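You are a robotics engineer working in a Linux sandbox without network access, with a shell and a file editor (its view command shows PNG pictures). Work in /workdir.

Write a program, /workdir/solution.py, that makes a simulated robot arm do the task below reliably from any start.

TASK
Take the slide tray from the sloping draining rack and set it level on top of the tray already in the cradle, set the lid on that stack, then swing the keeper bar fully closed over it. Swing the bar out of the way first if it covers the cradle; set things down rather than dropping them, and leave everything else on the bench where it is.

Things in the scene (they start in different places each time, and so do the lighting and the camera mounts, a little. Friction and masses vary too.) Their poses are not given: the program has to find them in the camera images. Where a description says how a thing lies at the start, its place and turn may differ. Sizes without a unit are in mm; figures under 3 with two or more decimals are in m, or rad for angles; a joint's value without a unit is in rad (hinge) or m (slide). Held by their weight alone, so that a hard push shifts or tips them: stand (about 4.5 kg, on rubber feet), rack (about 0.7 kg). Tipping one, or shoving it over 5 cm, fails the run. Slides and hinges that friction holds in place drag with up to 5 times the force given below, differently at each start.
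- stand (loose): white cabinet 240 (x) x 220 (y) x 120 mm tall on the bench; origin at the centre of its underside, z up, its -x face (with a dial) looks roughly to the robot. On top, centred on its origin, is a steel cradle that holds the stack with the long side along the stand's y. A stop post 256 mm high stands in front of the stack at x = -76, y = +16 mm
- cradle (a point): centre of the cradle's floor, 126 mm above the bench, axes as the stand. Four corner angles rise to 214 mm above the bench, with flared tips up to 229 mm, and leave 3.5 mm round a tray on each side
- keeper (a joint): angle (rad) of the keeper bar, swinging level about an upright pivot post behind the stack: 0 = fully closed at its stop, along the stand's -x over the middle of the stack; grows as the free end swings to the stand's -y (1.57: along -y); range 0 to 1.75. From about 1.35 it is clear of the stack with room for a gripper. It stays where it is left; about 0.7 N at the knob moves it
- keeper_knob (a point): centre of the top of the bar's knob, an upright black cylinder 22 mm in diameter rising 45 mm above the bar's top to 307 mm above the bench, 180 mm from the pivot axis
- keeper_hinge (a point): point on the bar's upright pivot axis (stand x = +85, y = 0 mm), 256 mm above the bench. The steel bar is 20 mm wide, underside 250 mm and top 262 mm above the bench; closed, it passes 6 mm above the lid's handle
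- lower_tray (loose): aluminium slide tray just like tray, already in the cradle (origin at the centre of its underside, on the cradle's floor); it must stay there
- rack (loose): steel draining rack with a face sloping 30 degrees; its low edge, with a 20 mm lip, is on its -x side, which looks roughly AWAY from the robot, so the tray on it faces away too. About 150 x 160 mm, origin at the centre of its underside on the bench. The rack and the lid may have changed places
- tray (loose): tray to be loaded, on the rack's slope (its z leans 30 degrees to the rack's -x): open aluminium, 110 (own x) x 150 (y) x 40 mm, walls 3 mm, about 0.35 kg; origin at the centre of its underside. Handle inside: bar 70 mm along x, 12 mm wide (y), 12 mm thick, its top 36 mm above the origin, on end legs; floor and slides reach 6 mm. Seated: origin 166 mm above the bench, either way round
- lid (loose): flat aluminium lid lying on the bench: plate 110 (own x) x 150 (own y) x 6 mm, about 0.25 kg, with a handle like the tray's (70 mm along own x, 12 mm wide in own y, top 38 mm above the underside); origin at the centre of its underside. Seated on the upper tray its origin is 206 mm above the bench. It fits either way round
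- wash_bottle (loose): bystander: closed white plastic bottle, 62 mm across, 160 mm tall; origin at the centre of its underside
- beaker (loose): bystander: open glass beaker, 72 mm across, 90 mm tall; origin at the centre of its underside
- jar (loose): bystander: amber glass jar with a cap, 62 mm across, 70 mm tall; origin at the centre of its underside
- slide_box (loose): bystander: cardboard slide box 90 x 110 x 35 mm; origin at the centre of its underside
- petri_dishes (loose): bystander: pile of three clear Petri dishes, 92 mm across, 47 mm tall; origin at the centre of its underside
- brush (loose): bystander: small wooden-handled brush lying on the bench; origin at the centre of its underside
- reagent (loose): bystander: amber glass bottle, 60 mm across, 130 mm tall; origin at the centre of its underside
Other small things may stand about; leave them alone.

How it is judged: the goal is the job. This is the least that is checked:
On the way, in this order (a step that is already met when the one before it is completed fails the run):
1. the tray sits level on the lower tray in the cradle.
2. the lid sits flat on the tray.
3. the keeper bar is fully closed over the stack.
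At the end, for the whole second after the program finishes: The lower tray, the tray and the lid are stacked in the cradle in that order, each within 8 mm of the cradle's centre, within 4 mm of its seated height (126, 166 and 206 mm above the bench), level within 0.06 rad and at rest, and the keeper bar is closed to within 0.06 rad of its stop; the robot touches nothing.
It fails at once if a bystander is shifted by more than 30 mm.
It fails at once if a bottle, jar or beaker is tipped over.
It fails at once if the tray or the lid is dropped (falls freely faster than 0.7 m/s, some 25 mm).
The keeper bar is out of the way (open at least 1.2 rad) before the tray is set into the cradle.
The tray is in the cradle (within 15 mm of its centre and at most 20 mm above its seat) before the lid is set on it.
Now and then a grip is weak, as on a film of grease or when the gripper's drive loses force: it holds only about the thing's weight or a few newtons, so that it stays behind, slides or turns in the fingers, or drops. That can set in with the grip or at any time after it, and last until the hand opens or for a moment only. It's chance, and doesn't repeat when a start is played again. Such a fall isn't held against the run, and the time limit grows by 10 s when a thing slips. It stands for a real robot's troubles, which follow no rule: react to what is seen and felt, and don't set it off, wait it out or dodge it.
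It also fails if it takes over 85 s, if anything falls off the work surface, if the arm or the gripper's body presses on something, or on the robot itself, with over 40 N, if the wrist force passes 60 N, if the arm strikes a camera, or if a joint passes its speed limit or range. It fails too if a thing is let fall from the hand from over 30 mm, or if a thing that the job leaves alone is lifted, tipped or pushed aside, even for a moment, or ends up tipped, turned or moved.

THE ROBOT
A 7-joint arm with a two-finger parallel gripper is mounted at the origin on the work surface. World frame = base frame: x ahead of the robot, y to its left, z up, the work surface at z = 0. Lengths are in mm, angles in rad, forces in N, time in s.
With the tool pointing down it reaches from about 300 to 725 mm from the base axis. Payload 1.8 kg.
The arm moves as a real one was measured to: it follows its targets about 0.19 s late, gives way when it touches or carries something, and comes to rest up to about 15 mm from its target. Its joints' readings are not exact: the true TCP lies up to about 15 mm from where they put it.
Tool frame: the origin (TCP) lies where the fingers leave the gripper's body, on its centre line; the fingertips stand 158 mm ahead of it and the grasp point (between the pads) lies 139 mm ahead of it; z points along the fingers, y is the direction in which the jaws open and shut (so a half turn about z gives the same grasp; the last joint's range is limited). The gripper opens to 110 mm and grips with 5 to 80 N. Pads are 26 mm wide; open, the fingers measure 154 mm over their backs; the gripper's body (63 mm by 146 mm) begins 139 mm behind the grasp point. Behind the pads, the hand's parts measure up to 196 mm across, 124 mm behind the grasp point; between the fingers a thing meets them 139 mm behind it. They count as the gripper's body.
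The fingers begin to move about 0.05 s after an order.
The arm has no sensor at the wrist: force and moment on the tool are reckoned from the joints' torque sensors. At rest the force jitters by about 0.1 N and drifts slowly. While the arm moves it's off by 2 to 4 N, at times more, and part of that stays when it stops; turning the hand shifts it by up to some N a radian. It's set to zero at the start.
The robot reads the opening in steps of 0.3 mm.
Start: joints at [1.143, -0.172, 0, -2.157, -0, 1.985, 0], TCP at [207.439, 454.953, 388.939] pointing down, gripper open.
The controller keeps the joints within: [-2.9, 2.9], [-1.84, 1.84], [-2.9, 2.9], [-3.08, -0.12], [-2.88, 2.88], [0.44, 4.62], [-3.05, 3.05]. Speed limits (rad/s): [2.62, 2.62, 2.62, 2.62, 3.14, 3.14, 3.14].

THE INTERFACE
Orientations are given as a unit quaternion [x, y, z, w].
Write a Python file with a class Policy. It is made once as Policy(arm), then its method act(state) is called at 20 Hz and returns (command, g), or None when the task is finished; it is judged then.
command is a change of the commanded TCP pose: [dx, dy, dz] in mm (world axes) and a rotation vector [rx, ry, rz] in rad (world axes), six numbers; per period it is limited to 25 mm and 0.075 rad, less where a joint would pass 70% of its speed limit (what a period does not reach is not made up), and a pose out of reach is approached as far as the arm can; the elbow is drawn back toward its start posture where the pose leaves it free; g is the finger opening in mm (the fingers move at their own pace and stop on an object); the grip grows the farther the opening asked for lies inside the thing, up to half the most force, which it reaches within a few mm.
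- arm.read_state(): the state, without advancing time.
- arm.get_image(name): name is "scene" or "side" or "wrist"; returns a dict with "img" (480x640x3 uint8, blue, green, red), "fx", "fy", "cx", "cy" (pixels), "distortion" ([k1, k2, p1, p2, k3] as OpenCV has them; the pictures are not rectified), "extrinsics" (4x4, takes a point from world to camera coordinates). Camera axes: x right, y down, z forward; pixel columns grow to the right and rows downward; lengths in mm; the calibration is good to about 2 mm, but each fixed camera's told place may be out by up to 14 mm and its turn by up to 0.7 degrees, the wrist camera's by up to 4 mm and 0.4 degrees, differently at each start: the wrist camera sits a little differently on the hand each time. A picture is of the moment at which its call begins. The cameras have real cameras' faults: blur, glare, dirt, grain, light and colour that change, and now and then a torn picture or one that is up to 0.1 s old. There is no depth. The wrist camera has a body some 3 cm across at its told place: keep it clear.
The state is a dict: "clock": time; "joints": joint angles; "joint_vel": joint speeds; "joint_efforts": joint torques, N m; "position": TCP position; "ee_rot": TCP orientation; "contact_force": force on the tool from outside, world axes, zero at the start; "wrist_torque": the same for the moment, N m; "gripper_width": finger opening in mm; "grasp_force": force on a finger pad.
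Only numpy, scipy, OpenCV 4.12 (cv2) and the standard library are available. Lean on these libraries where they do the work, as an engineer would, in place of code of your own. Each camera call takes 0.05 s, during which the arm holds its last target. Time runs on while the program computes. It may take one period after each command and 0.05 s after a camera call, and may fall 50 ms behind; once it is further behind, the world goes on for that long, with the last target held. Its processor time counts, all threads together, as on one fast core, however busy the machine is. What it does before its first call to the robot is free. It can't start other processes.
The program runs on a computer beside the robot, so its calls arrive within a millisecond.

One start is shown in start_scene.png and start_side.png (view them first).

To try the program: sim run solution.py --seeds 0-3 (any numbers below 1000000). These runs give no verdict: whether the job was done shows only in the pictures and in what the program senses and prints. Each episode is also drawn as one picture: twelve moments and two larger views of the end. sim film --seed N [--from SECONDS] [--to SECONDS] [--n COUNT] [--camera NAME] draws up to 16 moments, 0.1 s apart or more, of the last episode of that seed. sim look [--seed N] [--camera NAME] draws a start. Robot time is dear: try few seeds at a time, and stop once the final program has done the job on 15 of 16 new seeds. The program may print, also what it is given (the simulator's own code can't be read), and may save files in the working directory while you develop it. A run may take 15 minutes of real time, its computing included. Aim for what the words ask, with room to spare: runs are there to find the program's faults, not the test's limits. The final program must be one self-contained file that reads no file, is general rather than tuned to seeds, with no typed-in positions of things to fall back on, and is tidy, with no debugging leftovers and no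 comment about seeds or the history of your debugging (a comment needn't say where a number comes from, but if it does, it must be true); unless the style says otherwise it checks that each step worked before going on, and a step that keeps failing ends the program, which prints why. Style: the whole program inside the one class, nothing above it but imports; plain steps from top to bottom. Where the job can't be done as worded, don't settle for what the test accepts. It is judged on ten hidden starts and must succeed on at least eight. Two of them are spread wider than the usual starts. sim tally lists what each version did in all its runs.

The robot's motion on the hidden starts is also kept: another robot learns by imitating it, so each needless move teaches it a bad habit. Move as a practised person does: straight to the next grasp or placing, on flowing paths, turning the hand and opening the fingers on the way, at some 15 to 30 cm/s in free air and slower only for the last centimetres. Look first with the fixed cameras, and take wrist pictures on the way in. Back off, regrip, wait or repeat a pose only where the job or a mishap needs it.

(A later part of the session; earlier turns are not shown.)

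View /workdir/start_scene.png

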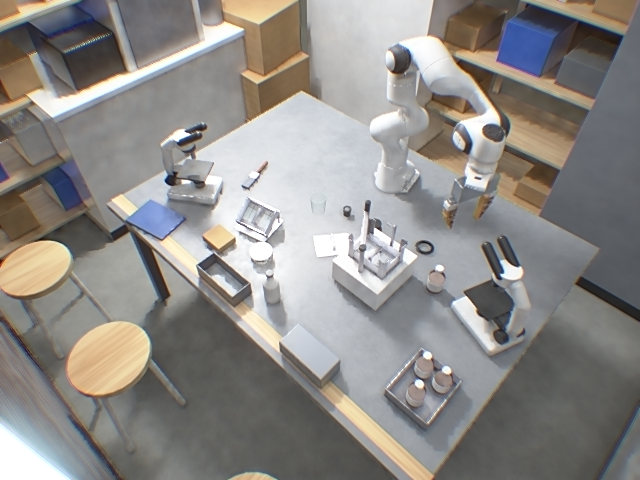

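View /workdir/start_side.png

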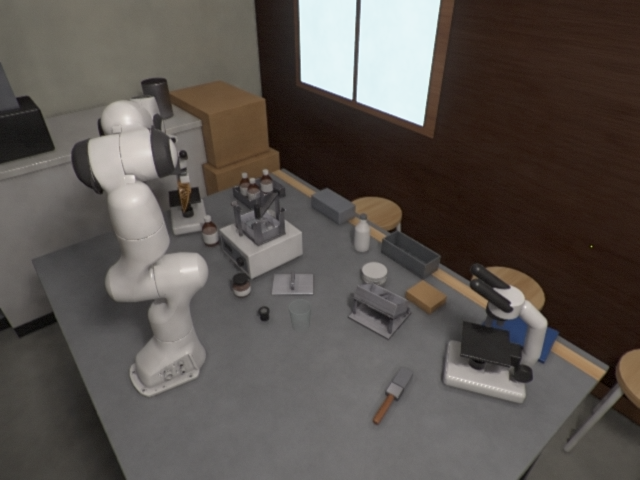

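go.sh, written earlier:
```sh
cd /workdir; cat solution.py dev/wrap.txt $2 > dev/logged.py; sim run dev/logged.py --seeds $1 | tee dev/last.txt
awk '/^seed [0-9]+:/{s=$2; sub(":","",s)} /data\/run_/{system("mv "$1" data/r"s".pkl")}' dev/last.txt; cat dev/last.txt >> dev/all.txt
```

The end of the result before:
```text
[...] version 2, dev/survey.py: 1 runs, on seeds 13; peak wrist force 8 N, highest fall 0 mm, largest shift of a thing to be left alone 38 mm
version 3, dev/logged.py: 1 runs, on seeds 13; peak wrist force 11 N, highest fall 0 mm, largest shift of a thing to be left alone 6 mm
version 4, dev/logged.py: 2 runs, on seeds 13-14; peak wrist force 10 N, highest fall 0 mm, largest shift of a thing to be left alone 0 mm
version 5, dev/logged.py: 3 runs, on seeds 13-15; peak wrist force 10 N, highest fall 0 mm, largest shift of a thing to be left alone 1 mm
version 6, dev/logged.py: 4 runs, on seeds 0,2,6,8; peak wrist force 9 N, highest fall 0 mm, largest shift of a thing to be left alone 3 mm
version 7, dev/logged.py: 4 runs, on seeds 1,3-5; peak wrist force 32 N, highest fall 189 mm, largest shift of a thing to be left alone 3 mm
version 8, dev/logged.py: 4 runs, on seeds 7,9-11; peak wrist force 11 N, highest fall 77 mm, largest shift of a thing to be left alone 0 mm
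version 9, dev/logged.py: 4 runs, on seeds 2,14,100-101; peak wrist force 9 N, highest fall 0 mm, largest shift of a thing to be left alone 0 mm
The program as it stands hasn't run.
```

```bash
cd /workdir && sed -n 470,770p solution.py
```

```bash
cd /workdir && sed -n 770,1070p solution.py; cat dev/go.sh; cat dev/audit.py
```

```text
                    np.abs(np.linalg.pinv(self.jacobian(self.aim_joints, 0)) @ step).max() / 0.078)
        self.commanded = self.moved(self.commanded, step)
        self.trail = self.trail[-11:] + [(sent, self.aim)]
        yield step, self.opening

        self.require(np.linalg.norm(self.force) < 38, "the hand has run into something")
        turning = np.linalg.norm(self.velocity[3:]) > 0.8   # a picture costs a period, which a quick turn needs
        if self.watch and self.now - self.watched_at > (0.29 if turning else 0.14):
            self.watched_at = self.now
            self.watch(self.wrist_view())
            self.sense(self.arm.read_state())
        self.dt = float(np.clip(self.now - sent, 0.05, 0.1))

    @staticmethod
    def jacobian(joints, ahead):
        """How the joints move and turn a point this far ahead of the TCP."""
        links = ((0, 333, 0), (0, 0, -1), (0, 316, 1), (82.5, 0, 1), (-82.5, 384, -1), (0, 0, 1), (88, 0, 1))
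        pose, poses = np.eye(4), []
        for (a, d, twist), joint in zip(links, joints):
            cos, sin, flat = np.cos(joint), np.sin(joint), 1 - abs(twist)
            pose = pose @ np.array([[cos, -sin, 0, a], [sin * flat, cos * flat, -twist, -d * twist],
                                    [sin * twist, cos * twist, flat, d * flat], [0, 0, 0, 1]])
            poses.append(pose)
        axes, origins = np.array(poses)[:, :3, 2], np.array(poses)[:, :3, 3]
        point = origins[-1] + (190.5 + ahead) * axes[-1]
        return np.hstack([np.cross(axes, point - origins), axes]).T

    def steer(self, goal, speed):
        """Advance the aim toward a goal, within the limits on acceleration and joint speed."""
        way = self.between(self.aim, goal)
        wanted = way * min(speed / (np.linalg.norm(way * self.LEVER) + 1e-9), 1 / self.dt)
        joint_speeds = np.linalg.pinv(self.jacobian(self.aim_joints, self.GRASP_POINT)) @ wanted
        wanted /= max(1, np.abs(joint_speeds / self.JOINT_SPEEDS).max(), np.linalg.norm(wanted[3:]) / 1.15)
        change = wanted - self.velocity
        self.velocity += change / max(1, np.linalg.norm(change * self.LEVER) / (self.ACCELERATION * self.dt))
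        self.aim = self.moved(self.aim, self.velocity * self.dt)

    def move(self, goal, speed, blend=0, onward=None, until=None, ready=None):
        """Head for goal(), which may shift as pictures come in; False if until() cut the move short.

        With a blend, the move flows into the next one that far from the goal, at the onward speed,
        provided that ready() holds; if not, it stops at the goal and allows a moment for that.
        """
        waited, corner, self.corner = 0.0, self.corner, None
        while not (until and until()):
            target = goal()
            way = self.between(target, self.aim) * self.LEVER
            distance = np.linalg.norm(way)
            may_pass = ready is None or ready()
            if distance <= max(blend, 0.5):
                if may_pass or waited > 1.0:
                    self.velocity *= blend > 0
                    self.corner = goal if blend else None
                    return True
                waited += self.dt
            if blend and (may_pass or distance > blend):
                limit = np.sqrt((onward or speed) ** 2 + 2 * self.BRAKING * (distance - blend))
            else:
                limit = np.sqrt(self.BRAKING * distance)
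            if corner:                      # after a rounded corner, get back on the line from it to the goal
                leg = self.between(target, corner())
                length = np.linalg.norm(leg * self.LEVER) + 1e-6
                left = way @ (leg * self.LEVER) / length - (15 + 0.17 * speed)
                target = self.moved(target, leg * np.clip(left / length, 0, 1))
            self.steer(target, min(speed, limit))
            yield from self.tick()
        self.velocity = np.zeros(6)
        return False

    def climb_toward(self, goal):
        """From below the knob's level, gain the goal's height within the first half of the way."""
        if self.aim[2, 3] < 280:
            halfway = self.moved(self.aim, self.between(self.aim, goal) * (0.45, 0.45, 1, 0.6, 0.6, 0.6))
            yield from self.move(lambda: halfway, self.FAST, blend=45)

    def settle(self, goal, tolerance):
        """Let the lagging arm arrive, within a tolerance along each of the hand's axes."""
        deadline = self.now + 0.6
        while self.now < deadline:
            offset = (np.linalg.inv(goal()) @ self.hand)[:3, 3]
            if (np.abs(offset) < tolerance).all():
                break
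            self.steer(goal(), 30)
            yield from self.tick()
        self.velocity = np.zeros(6)

    def off_line(self, goal, along=None):
        """How far the hand is from the line through the goal along a pose's z axis."""
        axis = (goal if along is None else along)[:3, 2]
        return np.linalg.norm(np.cross(self.hand[:3, 3] - goal[:3, 3], axis))

    def bump(self, limit, direction=None):
        """A test of whether the force on the hand has changed by more than the limit since now."""
        before = self.force.copy()
        if direction is None:
            return lambda: np.linalg.norm(self.force - before) > limit
        return lambda: (self.force - before) @ direction > limit

    def grip(self, thickness):
        """Close the fingers; True if they stop on something about this thick."""
        self.opening, self.trimming, self.watch = 0.0, np.zeros(6), None
        for _ in range(20):
            before = self.width
            yield from self.tick()
            if self.width < thickness + 4 and before - self.width < 0.5:
                break
        return abs(self.width - thickness) < 5

    def lost(self):
        return self.width < 5

    def release(self, opening):
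        """Ease off any push and open the fingers."""
        self.aim, self.velocity = self.hand, np.zeros(6)
        self.trail = [(self.now - 1, self.aim)]
        self.opening, self.held, self.watch = opening, None, None
        for _ in range(12):
            yield from self.tick()
            if self.width > opening - 16:
                break
        self.trimming = np.ones(6)

    # ------------------------------------------------------------------ looking

    def fixed_views(self):
        views = []
        for camera in ("scene", "side"):
            shots = [self.arm.get_image(camera) for _ in range(2)]
            view = self.develop(shots)
            # The things sought are grey or white, so edges beside brown or blue do not count.
            blue, _, red = cv2.split(cv2.blur(view["image"], (5, 5)).astype(np.float32))
            tint = (red - blue) / (red + blue + 30)
            coloured = cv2.erode((np.abs(tint - np.median(tint[200:330, 200:440])) > 0.12).astype(np.uint8), None)
            view["field"][cv2.dilate(coloured, None, iterations=3) > 0] = 0
            views.append(view)
        return views

    def align(self, views):
        """Shift the fixed cameras so that they agree on where the stand is."""
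        for view, shift in zip(views, self.camera_shifts):
            view["matrix"], view["eye"] = view["matrix"] @ shift, view["eye"] - shift[:3, 3]
        return views

    def calibrate_wrist_camera(self):
        """Find how the camera really sits on the hand from where it sees the fingers."""
        shot = self.arm.get_image("wrist")
        view = self.develop([dict(shot, img=shot["img"][..., [0, 0, 0]])], 2)   # amber is darkest in blue
        rows = []
        for side in (-1, 1):
            y = side * self.width / 2
            corners = np.array([(-13, y, -40), (-13, y, 19), (12.5, y, 19), (12.5, y + side * 17, -30)])
            for start, end in zip(corners, corners[1:]):
                rows += [[*point, *(end - start) / np.linalg.norm(end - start), 0]
                         for point in np.linspace(start, end, 22)[1:-1]]
        fingers = dict(self.solid([]), edge=np.array(rows))
        _, pose = self.search_near(view, fingers, self.hand, 7, 0.7, (0,), heights=(-3, 0, 3))
        pose, share, _ = self.fit(view, fingers, pose, self.hand, (3, 3, 3, 0.004, 0.004, 0.004))
        told = np.asarray(shot["extrinsics"])
        self.mount_error = told @ pose @ np.linalg.inv(told @ self.hand) if share > 0.5 else np.eye(4)

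    def wrist_view(self, shrink=2):
        shot = self.arm.get_image("wrist")
        view = self.develop([dict(shot, extrinsics=self.mount_error @ shot["extrinsics"])], shrink)
        for side in (-1, 1):
            finger = np.array([(x, side * (self.width / 2 + y), z, 1) for x in (-16, 16)
                               for y, z in ((-3, 21), (5, 21), (-3, -110), (44, -70), (50, -110))])
            outline = cv2.convexHull(self.project(view, finger @ self.hand[:3].T).astype(np.int32))
            cv2.fillConvexPoly(view["free"], outline, 0)
            cv2.fillConvexPoly(view["field"], outline // shrink, (0, 0))
        return view

    def start_watching(self, look, *forget):
        self.watch = look
        for name in forget:
            self.sightings[name] = []

    def seen(self, name, times=2):
        return len(self.sightings[name]) >= times

    def remember(self, name, pose):
        """Add a sighting and return the middle one of the last three, which drops stale or torn pictures."""
        self.sightings[name].append(pose)
        recent = self.sightings[name][:-4:-1]
        marks = np.array([(60, 0, 0, 1), (0, 80, 0, 1), (0, 0, 250 if name == "stand" else 40, 1)]).T
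        return min(recent, key=lambda one: sum(np.linalg.norm((one - other) @ marks) for other in recent))

    def see_stand(self, view, screens=(), with_bar=False):
        """Update the stand's pose from its fixed parts, and from the bar too once that has been measured."""
        known, coarse, fine = self.pose["stand"], self.coarse["stand"], self.fine["stand"]
        screens = [*screens, *((self.fine[name], known @ self.frame((0, 0, self.SEAT[name]))) for name in self.stacked)]
        if with_bar:
            bar = self.bar_pose(self.angle, np.eye(4))
            coarse, fine = self.joined(coarse, self.coarse["bar"], bar), self.joined(fine, self.fine["bar"], bar)
        else:
            screens.append((self.fine["bar"], self.bar_pose(self.angle)))
        if self.seen("stand", 3):
            _, guess = self.search_near(view, coarse, known, 9, 1.5, (0,), screens)
        else:
            _, guess = self.search_near(view, coarse, known, 51, 3, np.linspace(-0.06, 0.06, 5), screens, (-8, 0, 8))
            known = guess
        top = known @ self.frame((0, 0, 220))
        upright = self.moved(top, (0, 0, 0, *0.25 * np.cross(top[:3, 2], (0, 0, 1)))) @ self.frame((0, 0, -220))
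        pose, share, count = self.fit(view, fine, guess, upright, (5, 5, 3, 0.01, 0.01, 0.02), screens)
        if share < 0.45 or count < (35 if self.seen("stand", 3) else 110):
            return None
        self.pose["stand"] = self.remember("stand", pose)
        return pose

    def see_stand_and_bar(self, view):
        stand = self.see_stand(view, with_bar=self.seen("bar"))
        if stand is None:
            return
        angles = self.angle + np.linspace(-0.14, 0.14, 29) * (0.3 if self.seen("bar") else 1)
        scores = [self.match(view, self.coarse["bar"], self.bar_pose(a, stand))[0] for a in angles]
        guess = self.bar_pose(angles[np.argmax(scores)], stand)
        pose, share, count = self.fit(view, self.fine["bar"], guess, guess, (0.7, 0.7, 2, 0.001, 0.001, 0.03))
        if share > 0.45 and count > 50:
            self.sightings["bar"].append(self.angle_of(pose @ self.frame((-180, 0, 0)), stand))
            self.angle = np.median(self.sightings["bar"][-3:])

    def see_thing(self, view, name, least=0.55):
        screens = [(self.fine["bar"], self.bar_pose(self.angle))]

        def fitted(guess):
            return self.fit(view, self.fine[name], guess, guess, (10, 10, 8, 0.015, 0.015, 0.05), screens)

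        fits = [fitted(self.pose[name])]
        if fits[0][1] < 0.8:
            reach, turns = (15, (0,)) if self.seen(name) else (45, np.linspace(-0.12, 0.12, 7))
            _, guess = self.search_near(view, self.coarse[name], self.pose[name], reach, 2.5, turns, screens, (-8, 0, 8))
            fits.append(fitted(guess))
        pose, share, count = self.best_fit(fits)
        if share > least and count > 110 and self.possible(name, pose):
            self.pose[name] = self.remember(name, pose)

    @staticmethod
    def best_fit(fits):
        """The first fit, which carries on from the known pose, unless another is clearly better."""
        return max(fits, key=lambda fit: fit[1] + 0.07 * (fit is fits[0]))

    def possible(self, name, pose):
        """False for a pose that would sink the thing into the bench, the cabinet or the stack."""
        points = np.array([(0, 0, 0, 1)] + [(x, y, 0, 1) for x in (-55, 55) for y in (-75, 75)]) @ pose.T
        x, y, z, _ = np.linalg.inv(self.pose["stand"]) @ points.T
        in_cabinet = (np.abs(x) < 105) & (np.abs(y) < 95) & (z < 108)
        in_stack = np.hypot(x[0], y[0]) < 60 and z[0] < self.SEAT[name] - 10
        return points[:, 2].min() > -26 and not in_cabinet.any() and not in_stack

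    def see_held(self, view):
        def fitted(guess):
            return self.fit(view, self.fine[self.held], guess, guess, (4, 4, 4, 0.04, 0.04, 0.04))

        fits = [fitted(self.hand @ self.in_hand)]
        if fits[0][1] < 0.84:               # it may have slid or turned between the pads
            slides = np.stack(np.meshgrid(np.arange(-12, 13, 1.5), 0, np.arange(-4, 25, 2)), -1).reshape(-1, 3)
            slides = slides @ self.hand[:3, :3].T
            poses = [self.hand @ self.frame(pitch=turn) @ self.as_gripped for turn in np.linspace(-0.6, 0.6, 13)]
            scores = np.array([self.match(view, self.coarse[self.held], pose, slides) for pose in poses])
            fits += [fitted(self.moved(poses[i], slides[scores[i].argmax()])) for i in scores.max(1).argsort()[-3:]]
        pose, share, count = self.best_fit(fits)
        if share > 0.5 and count > 60:
            self.in_hand = self.remember("held", np.linalg.inv(self.hand) @ pose)

    def see_held_and_stand(self, view):
        self.see_held(view)
        self.see_stand(view, [(self.fine[self.held], self.hand @ self.in_hand)])

    # ------------------------------------------------------------------ shapes

    @staticmethod
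    def frame(xyz=(0, 0, 0), yaw=0.0, pitch=0.0, roll=0.0):
        pose = np.eye(4)
        pose[:3, :3] = Rotation.from_euler("ZYX", [yaw, pitch, roll]).as_matrix()
        pose[:3, 3] = xyz
        return pose

    @staticmethod
    def moved(pose, change):
        """The pose shifted by change[:3] and turned in place by change[3:], in world axes."""
        change = np.asarray(change, float)
        out = pose.copy()
        out[:3, 3] += change[:3]
        if len(change) > 3:
            out[:3, :3] = cv2.Rodrigues(change[3:])[0] @ pose[:3, :3]
        return out

    @staticmethod
    def between(start, end):
        """The change that takes start to end (see moved)."""
        turn = Rotation.from_matrix(end[:3, :3] @ start[:3, :3].T).as_rotvec()
        return np.concatenate([end[:3, 3] - start[:3, 3], turn])

    @staticmethod
    def heading(pose):
        return np.arctan2(pose[1, 0], pose[0, 0])

    @staticmethod
    def wrap(angle):
        return (angle + np.pi) % (2 * np.pi) - np.pi

    def box(self, xs, ys, zs, parent=np.eye(4)):
```

```text
    def box(self, xs, ys, zs, parent=np.eye(4)):
        spans = np.array([xs, ys, zs], float)
        return parent @ self.frame(spans.mean(1)), np.ptp(spans, axis=1) / 2

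    @staticmethod
    def solid(boxes):
        return {"to_box": np.reshape([np.linalg.inv(pose) for pose, _ in boxes], (-1, 4, 4)),
                "half": np.reshape([half for _, half in boxes], (-1, 3))}

    @staticmethod
    def joined(shape, part, pose):
        """The shape with a part added at this pose."""
        edge = part["edge"].copy()
        edge[:, :3], edge[:, 3:6] = edge[:, :3] @ pose[:3, :3].T + pose[:3, 3], edge[:, 3:6] @ pose[:3, :3].T
        part = dict(part, edge=edge, to_box=part["to_box"] @ np.linalg.inv(pose))
        return {key: np.concatenate([shape[key], part[key]]) for key in shape}

    def shape(self, boxes, spacing, cylinders=()):
        """Points along the edges of a union of boxes and upright cylinders.

        A cylinder is (x, y, radius, low, high, weight of its top rim).
        A row of "edge" holds place, direction and, for a cylinder's outline, its signed radius.
        """
        solid = self.solid(boxes)
        signs = list(itertools.product((-1, 1), repeat=2))
        rows = []
        for (pose, half), a, (sb, sc) in itertools.product(boxes, range(3), signs):
            b, c = (a + 1) % 3, (a + 2) % 3
            axes = pose[:3, :3].T
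            count = int(round(2 * half[a] / spacing))
            for along in (np.arange(count) * 2 + 1 - count) / max(count, 1) * half[a]:
                point = pose[:3, 3] + along * axes[a] + sb * half[b] * axes[b] + sc * half[c] * axes[c]
                around = np.array([[*(point + 0.3 * (i * axes[b] + j * axes[c])), 1] for i, j in signs])
                inside = np.abs(solid["to_box"][:, :3] @ around.T) < solid["half"][:, :, None]
                if inside.all(1).any(0).sum() % 2:  # a seam between flush boxes is no edge
                    rows.append([*point, *axes[a], 0])
        for x, y, radius, low, high, rim in cylinders:
            for angle in np.linspace(0, 2 * np.pi, int(rim * 6.3 * radius / spacing), endpoint=False):
                cos, sin = np.cos(angle), np.sin(angle)
                rows.append([x + radius * cos, y + radius * sin, high, -sin, cos, 0, 0])
            for z, side in itertools.product(np.arange(low + spacing / 2, high, spacing), (-1, 1)):
                rows.append([x, y, z, 0, 0, 1, side * radius])
            core = (-0.7 * radius, 0.7 * radius)
            boxes = boxes + [self.box(core, core, (low, high), self.frame((x, y, 0), turn)) for turn in (0, np.pi / 4)]
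        return dict(self.solid(boxes), edge=np.array(rows))

    def build_shapes(self, spacing):
        """The things as they look: bevels bring some edges a little inside the stated sizes."""
        box = self.box

        def handle(floor, top, at):
            return [box((-34, 34), (-5.2, 5.2), (top - 12, top), at)] + [
                box((27 * s, 34 * s), (-5.2, 5.2), (floor, top - 12), at) for s in (-1, 1)]

        def tray(z):
            at = self.frame((0, 0, z))
            walls = [box((52 * s, 55 * s), (-75, 75), (0, 40), at) for s in (-1, 1)]
            walls += [box((-52, 52), (72 * s, 75 * s), (0, 40), at) for s in (-1, 1)]
            return walls + [box((-52, 52), (-72, 72), (0, 4), at)] + handle(4, 36, at)

        lid = [box((-54.1, 54.1), (-74.1, 74.1), (0, 6))] + handle(6, 38, np.eye(4))
        stand = [box((-119, 119), (-109, 109), (3, 118.5)), box((-82, -70), (12, 20), (118.5, 256)),
                 box((-82, -70), (-14, 12), (243, 247))]
        for sx, sy in itertools.product((-1, 1), repeat=2):
            stand += [
                box((58.5 * sx, 61 * sx), (59 * sy, 81 * sy), (118.5, 214)),
                box((39 * sx, 58.5 * sx), (78.5 * sy, 81 * sy), (118.5, 214)),
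                box((-1.3, 1.3), (-11, 11), (0, 15.5), self.frame((60 * sx, 70 * sy, 214), pitch=0.56 * sx)),
                box((-11, 11), (-1.3, 1.3), (0, 15.5), self.frame((50 * sx, 80 * sy, 214), roll=-0.56 * sy))]
        stand += tray(126)
        pivot = [(85, 0, 9, 120, 250, 0), (85, 0, 12.5, 248, 266, 4.4)]
        bench = np.linalg.inv(self.frame((0, 0, self.RACK_HEIGHT), pitch=-self.RACK_SLOPE))
        rack = [box((-73, 77), (-80, 80), (0, 4), bench), box((-59, 64), (-80, 80), (-4, 0)),
                box((-59, -55), (-80, 80), (0, 20))]
        rack += [box((46, 54), (66 * s, 74 * s), (4, 74), bench) for s in (-1, 1)]
        return {
            "tray": self.shape(tray(0), spacing),
            "rack+tray": self.shape(rack + tray(0), spacing),
            "lid": self.shape(lid, spacing * 0.7),
            "stand": self.shape(stand, spacing * 1.5, pivot),
            "bottle": self.shape([], spacing * 0.3, [(0, 0, 31, 0, 118, 0), (0, 0, 14, 140, 160, 1)]),
            "bar": self.shape([box((-188, -12), (-8.6, 8.6), (250, 262))], spacing * 0.8,
                              [(-180, 0, 10.5, 262, 307, 2.6)])}

    # ------------------------------------------------------------------ pictures

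    def develop(self, shots, shrink=1):
        """Average and rectify pictures of one view and work out their edge maps."""
        shot = shots[0]
        matrix = np.array([[shot["fx"], 0, shot["cx"]], [0, shot["fy"], shot["cy"]], [0, 0, 1]])
        key = matrix.tobytes()
        if key not in self.lens_maps:
            self.lens_maps[key] = cv2.initUndistortRectifyMap(
                matrix, np.asarray(shot["distortion"]), None, matrix, (640, 480), cv2.CV_32FC1)
        images = [cv2.remap(s["img"], *self.lens_maps[key], cv2.INTER_LINEAR, borderMode=cv2.BORDER_REPLICATE)
                  for s in shots]
        grey = sum(cv2.cvtColor(image, cv2.COLOR_BGR2GRAY).astype(np.float32) for image in images) / len(images)
        grey = cv2.GaussianBlur(grey, (5, 5), 0.7)

        def gradient(image):
            return [cv2.Sobel(image, cv2.CV_32F, d, 1 - d, scale=1 / 8) for d in (1, 0)]

        slope = gradient(grey)
        for _ in range(shrink // 2):
            grey = cv2.pyrDown(grey)
        gx, gy = gradient(grey)
        power = gx * gx + gy * gy
        grain = float(np.sqrt(np.percentile(power[::5, ::5], 30)))
        power += (1.0 + 2.5 * grain) ** 2
        # Doubled edge angle, levelled in contrast: the same for a dark and a bright thing.
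        field = cv2.merge([(gx * gx - gy * gy) / power, 2 * gx * gy / power])
        extrinsics = np.asarray(shot["extrinsics"])
        return {"slope": cv2.merge(slope), "field": cv2.GaussianBlur(field, (5, 5), 0.7), "shrink": shrink,
                "faint": 0.8 + 1.5 * grain, "matrix": matrix @ extrinsics[:3], "image": images[0],
                "eye": np.linalg.inv(extrinsics)[:3, 3], "free": np.ones((480, 640), np.uint8)}

    @staticmethod
    def project(view, points):
        image = points @ view["matrix"][:, :3].T + view["matrix"][:, 3]
        return image[..., :2] / np.maximum(image[..., 2:], 1.0)

    @staticmethod
    def hidden(points, eye, shape, pose):
        """Which points have one of the shape's boxes between them and the eye."""
        to_box = (shape["to_box"] @ np.linalg.inv(pose))[:, :3]
        start = to_box[:, :, :3] @ points.T + to_box[:, :, 3:]
        step = 1 / ((to_box @ np.append(eye, 1))[:, :, None] - start + 1e-9)
        middle, span = -start * step, np.abs((shape["half"][:, :, None] - 0.15) * step)
        enter, leave = (middle - span).max(1), (middle + span).min(1)
        return ((enter < leave) & (leave > 0)).any(0)

    def outline(self, view, shape, pose, screens=(), crop=True):
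        """Visible edge points: in the world, in the picture, and their normals in the picture."""
        edge = shape["edge"]
        points = edge[:, :3] @ pose[:3, :3].T + pose[:3, 3]
        along = edge[:, 3:6] @ pose[:3, :3].T
        if edge[:, 6].any():
            aside = np.cross(along, points - view["eye"])
            points = points + edge[:, 6:] * aside / np.linalg.norm(aside, axis=1, keepdims=True)
        pixels = self.project(view, points)
        tangent = self.project(view, points + along) - pixels
        normals = tangent[:, ::-1] * (1, -1) / (np.linalg.norm(tangent, axis=1, keepdims=True) + 1e-9)
        keep = np.arange(len(points))
        if crop:
            keep = keep[((pixels > 6) & (pixels < (633, 473))).all(1)]
            keep = keep[view["free"][pixels[keep, 1].astype(int), pixels[keep, 0].astype(int)] > 0]
        for screen in ((shape, pose), *screens):
            keep = keep[~self.hidden(points[keep], view["eye"], *screen)]
        return points[keep], pixels[keep], normals[keep]

    def match(self, view, shape, pose, shifts=np.zeros((1, 3)), screens=(), crop=True):
        """How well the picture's edges follow the shape's, for each shift of the pose."""
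        points, _, normals = self.outline(view, shape, pose, screens, crop)
        if len(points) < 8:
            return np.zeros(len(shifts))
        matrix = view["matrix"] / np.array([[view["shrink"]], [view["shrink"]], [1]])
        base = (matrix[:, :3] @ points.T + matrix[:, 3:]).astype(np.float32)
        offset = (matrix[:, :3] @ shifts.T).astype(np.float32)
        u, v, depth = offset[:, :, None] + base[:, None, :]
        found = cv2.remap(view["field"], u / depth, v / depth, cv2.INTER_NEAREST)
        nx, ny = normals.T
        wanted = np.stack([nx * nx - ny * ny, 2 * nx * ny], 1).astype(np.float32)
        return np.einsum("ij,j->i", found.reshape(len(shifts), -1), wanted.ravel()) / (len(points) + 8)

    def search_near(self, view, shape, pose, reach, step, turns, screens=(), heights=(0,)):
        """The best match on a grid of shifts and turns about a pose: (score, pose)."""
        line = np.arange(-reach, reach + 0.1, step)
        shifts = np.stack(np.meshgrid(line, line, heights), -1).reshape(-1, 3)
        scores = np.array([self.match(view, shape, self.moved(pose, (0, 0, 0, 0, 0, turn)), shifts, screens)
                           for turn in turns])
        i, j = np.unravel_index(scores.argmax(), scores.shape)
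        return scores[i, j], self.moved(pose, (*shifts[j], 0, 0, turns[i]))

    def search_bench(self, views, name, z, pitch, turns, slack, taken=()):
        """Find a thing anywhere in reach with the fixed cameras: (score, mean pose, pose per camera).

        turns are counted from the direction away from the robot, slack is how far the two cameras
        may disagree, and taken lists (place, radius) to skip.
        """
        step, tile = 8, 30
        shape = self.coarse[name]
        grid = np.stack(np.meshgrid(np.arange(120, 840, step), np.arange(-720, 720, step), [z],
                                    indexing="ij"), -1)[:, :, 0].astype(float)
        radius = np.linalg.norm(grid[..., :2], axis=2)
        allowed = (radius > 290) & (radius < 830)
        for place, clearance in taken:
            allowed &= np.linalg.norm(grid[..., :2] - place[:2], axis=2) > clearance
        scores = np.zeros((len(views), len(turns), *allowed.shape), np.float32)
        outward = np.zeros(allowed.shape)
        for i, j in itertools.product(*(range(0, n, tile) for n in allowed.shape)):
            rows, cols = np.nonzero(allowed[i:i + tile, j:j + tile])
            if not len(rows):
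                continue
            rows, cols = rows + i, cols + j
            centre = grid[rows, cols].mean(0)
            outward[rows, cols] = bearing = np.arctan2(centre[1], centre[0])
            for k, turn in enumerate(turns):
                pose = self.frame(centre, bearing + turn, pitch)
                for c, view in enumerate(views):
                    scores[c, k, rows, cols] = self.match(view, shape, pose, grid[rows, cols] - centre, crop=False)

        # Each camera proposes its best places; both must agree, give or take their calibration.
        results = []
        for c in range(len(views)):
            best = scores[c].max(0)
            for _ in range(5):
                i, j = np.unravel_index(best.argmax(), best.shape)
                best[max(i - 3, 0):i + 4, max(j - 3, 0):j + 4] = 0
                pose = self.frame(grid[i, j], outward[i, j] + turns[scores[c, :, i, j].argmax()], pitch)
                own = self.search_near(views[c], shape, pose, 8, 2, np.linspace(-0.09, 0.09, 7))
                hits = [own if view is views[c] else self.search_near(view, shape, own[1], slack, 3, (-0.03, 0, 0.03))
                        for view in views]
                poses = [hit[1] for hit in hits]
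                results.append((np.mean([hit[0] for hit in hits]),
                                self.moved(poses[0], self.between(*poses) / 2), poses))
        return max(results, key=lambda result: result[0])

    def search_bar(self, views):
        def score(angle):
            pose = self.bar_pose(angle, self.stand_from_afar)
            return sum(self.match(view, self.fine["bar"], pose)[0] for view in views)

        return max(np.arange(0, 1.76, 0.02), key=score)

    def search_rack(self, views, taken):
        turns = np.pi + np.arange(-1.2, 1.21, 0.12)
        return self.search_bench(views, "rack+tray", self.RACK_HEIGHT, -self.RACK_SLOPE, turns, 24, taken)

    def search_below(self, name):
        """The pose of a thing lying anyhow, handle up, in view of the wrist camera; None if there is none."""
        rough, view = self.wrist_view(4), self.wrist_view()
        screens = [(self.fine["bar"], self.bar_pose(self.angle))]
        line = np.arange(-156, 157, 6)
        heights = np.arange(0, min(self.hand[2, 3], 290), 48)
        shifts = np.stack(np.meshgrid(line, line, heights), -1).reshape(-1, 3)
        tilts = [(p, r) for p, r in itertools.product(np.arange(-2, 3) * 0.26, repeat=2) if abs(p) + abs(r) < 0.6]
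        guesses = []
        for yaw, tilt in itertools.product(np.arange(0, 3.1, 0.157), tilts):
            pose = self.frame((*self.hand[:2, 3], 0), yaw, *tilt)
            scores = self.match(rough, self.coarse[name], pose, shifts, crop=False)
            guesses.append((scores.max(), self.moved(pose, shifts[scores.argmax()])))

        found = []
        for _, pose in sorted(guesses, key=lambda guess: -guess[0])[:30]:
            _, pose = self.search_near(view, self.coarse[name], pose, 12, 2, np.linspace(-0.09, 0.09, 7),
                                       screens, np.linspace(-24, 24, 5))
            for _ in range(3):
                pose, share, count = self.fit(view, self.fine[name], pose, pose, (10, 10, 15, 0.1, 0.1, 0.1), screens)
            if share > 0.62 and count > 110 and self.possible(name, pose):
                found.append((share + self.match(view, self.fine[name], pose, screens=screens)[0] + pose[2, 2], pose))
        if name == "lid":                   # the bare tray's rim looks much like a seated lid
            tray = self.pose["tray"]
            if self.fit(view, self.fine["tray"], tray, tray, (5, 5, 3, 0.01, 0.01, 0.03), screens)[1] > 0.68:
                found = [(score, pose) for score, pose in found if np.linalg.norm(pose[:2, 3] - tray[:2, 3]) > 25]
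        return max(found, key=lambda result: result[0])[1] if found else None

    def fit(self, view, shape, pose, prior, spread, screens=()):
        """Pull a pose onto the picture's edges, held to a prior pose with the given spread.

        Returns the pose, the share of edge points that found their edge, and their number.
        """
        offsets = np.arange(-11, 12, dtype=np.float32)
        at_top = np.eye(6)                  # the spread of the place is meant near the shape's top
        at_top[:3, 3:] = np.cross(0.75 * shape["edge"][:, 2].max() * pose[:3, 2], np.eye(3))
        stiffness = at_top.T @ np.diag(1 / np.square(spread)) @ at_top
        for windows in ((6.0, 4.0, 3.0), (3.0, 2.0, 1.5), (1.5, 1.2)):
            points, pixels, normals = self.outline(view, shape, pose, screens)
            if len(points) < 25:
                return pose, 0.0, 0
            probes = (pixels[:, None] + offsets[:, None] * normals[:, None]).astype(np.float32)
            slope = cv2.remap(view["slope"], probes, None, cv2.INTER_LINEAR)
            across = np.abs((slope * normals[:, None]).sum(2))
            left, mid, right = across[:, :-2], across[:, 1:-1], across[:, 2:]
            peak = (mid >= left) & (mid > right) & (mid > view["faint"])
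            peak &= mid > 0.85 * np.linalg.norm(slope[:, 1:-1], axis=2)
            strength = peak * mid / (mid + 5 * view["faint"])
            where = offsets[1:-1] + peak * 0.5 * (right - left) / np.maximum(2 * mid - left - right, 1e-6)

            matrix = view["matrix"]
            depth = points @ matrix[2, :3] + matrix[2, 3]
            pull = (normals @ matrix[:2, :3] - np.outer((normals * pixels).sum(1), matrix[2, :3])) / depth[:, None]
            jacobian = np.hstack([pull, np.cross(points - pose[:3, 3], pull)])
            to_prior = self.between(pose, prior)
            change, rows = np.zeros(6), np.arange(len(points))
            for window in windows:
                miss = where - (jacobian @ change)[:, None]
                merit = strength * np.exp(-0.5 * (miss / window) ** 2)
                pick = merit.argmax(1)
                weighted = jacobian.T * merit[rows, pick] / 9.0
                change = np.linalg.solve(weighted @ jacobian + stiffness,
                                         weighted @ where[rows, pick] + stiffness @ to_prior)
            pose = self.moved(pose, change)
        hit = peak[rows, pick] & (np.abs(miss[rows, pick]) < 1.5)
        return pose, hit.mean(), int(hit.sum())
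cd /workdir; cat solution.py dev/wrap.txt $2 > dev/logged.py; sim run dev/logged.py --seeds $1 | tee dev/last.txt
awk '/^seed [0-9]+:/{s=$2; sub(":","",s)} /data\/run_/{system("mv "$1" data/r"s".pkl")}' dev/last.txt; cat dev/last.txt >> dev/all.txt
from rep import *
for sd in sys.argv[1:]:
  I,S,m=run(sd);W=[c for c in I if c['cam']=='wrist' and 'stand' in c['pose']];tt=np.array([c['t'] for c in W])
  ph=lambda k:[s for s in S if k in s['where']]
  t0=ph('pick')[0]['clock'];tb=[s['clock'] for s in ph('turn_bar') if s['clock']>t0];at=lambda t:W[max(np.searchsorted(tt,t)-1,0)]
  a0=at(t0)['angle'];a1=at(tb[0]-.3)['angle'] if tb else np.nan;G=[]
  for s in S:
    w=s['where']
    if 'pick' in w or 'carry' in w:
        c=at(s['clock']);B=v.bar_pose(c['angle'],c['pose']['stand']);ob=np.array([(x,0,256,1) for x in range(-180,1,15)]+[(-180,0,z,1) for z in(276,286,296)])@B[:3].T
        g=np.linalg.inv(c['in_hand']) if 'carry' in w and c['held'] else v.frame((0,0,9000))
        G.append((v.clearance(s['hand'][:3,:3],s['hand'][None,:3,3],g,ob)[0].min().round(),round(s['clock'],1),w.split()[-1]))
  rel=[]
  for n in('tray','lid'):
    c=next((c for c in W if n in c['stack']),None)
    if c: rel.append(' '.join(str(show(np.linalg.inv(c['pose']['stand'])@c['pose'][n])[[0,1,2,4,5]]).split()))
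  print(sd,f'bar {a0:.3f} {a1:.3f} gap',*min(G),'q4',round(max(s['joints'][3] for s in S),2),*rel)
```

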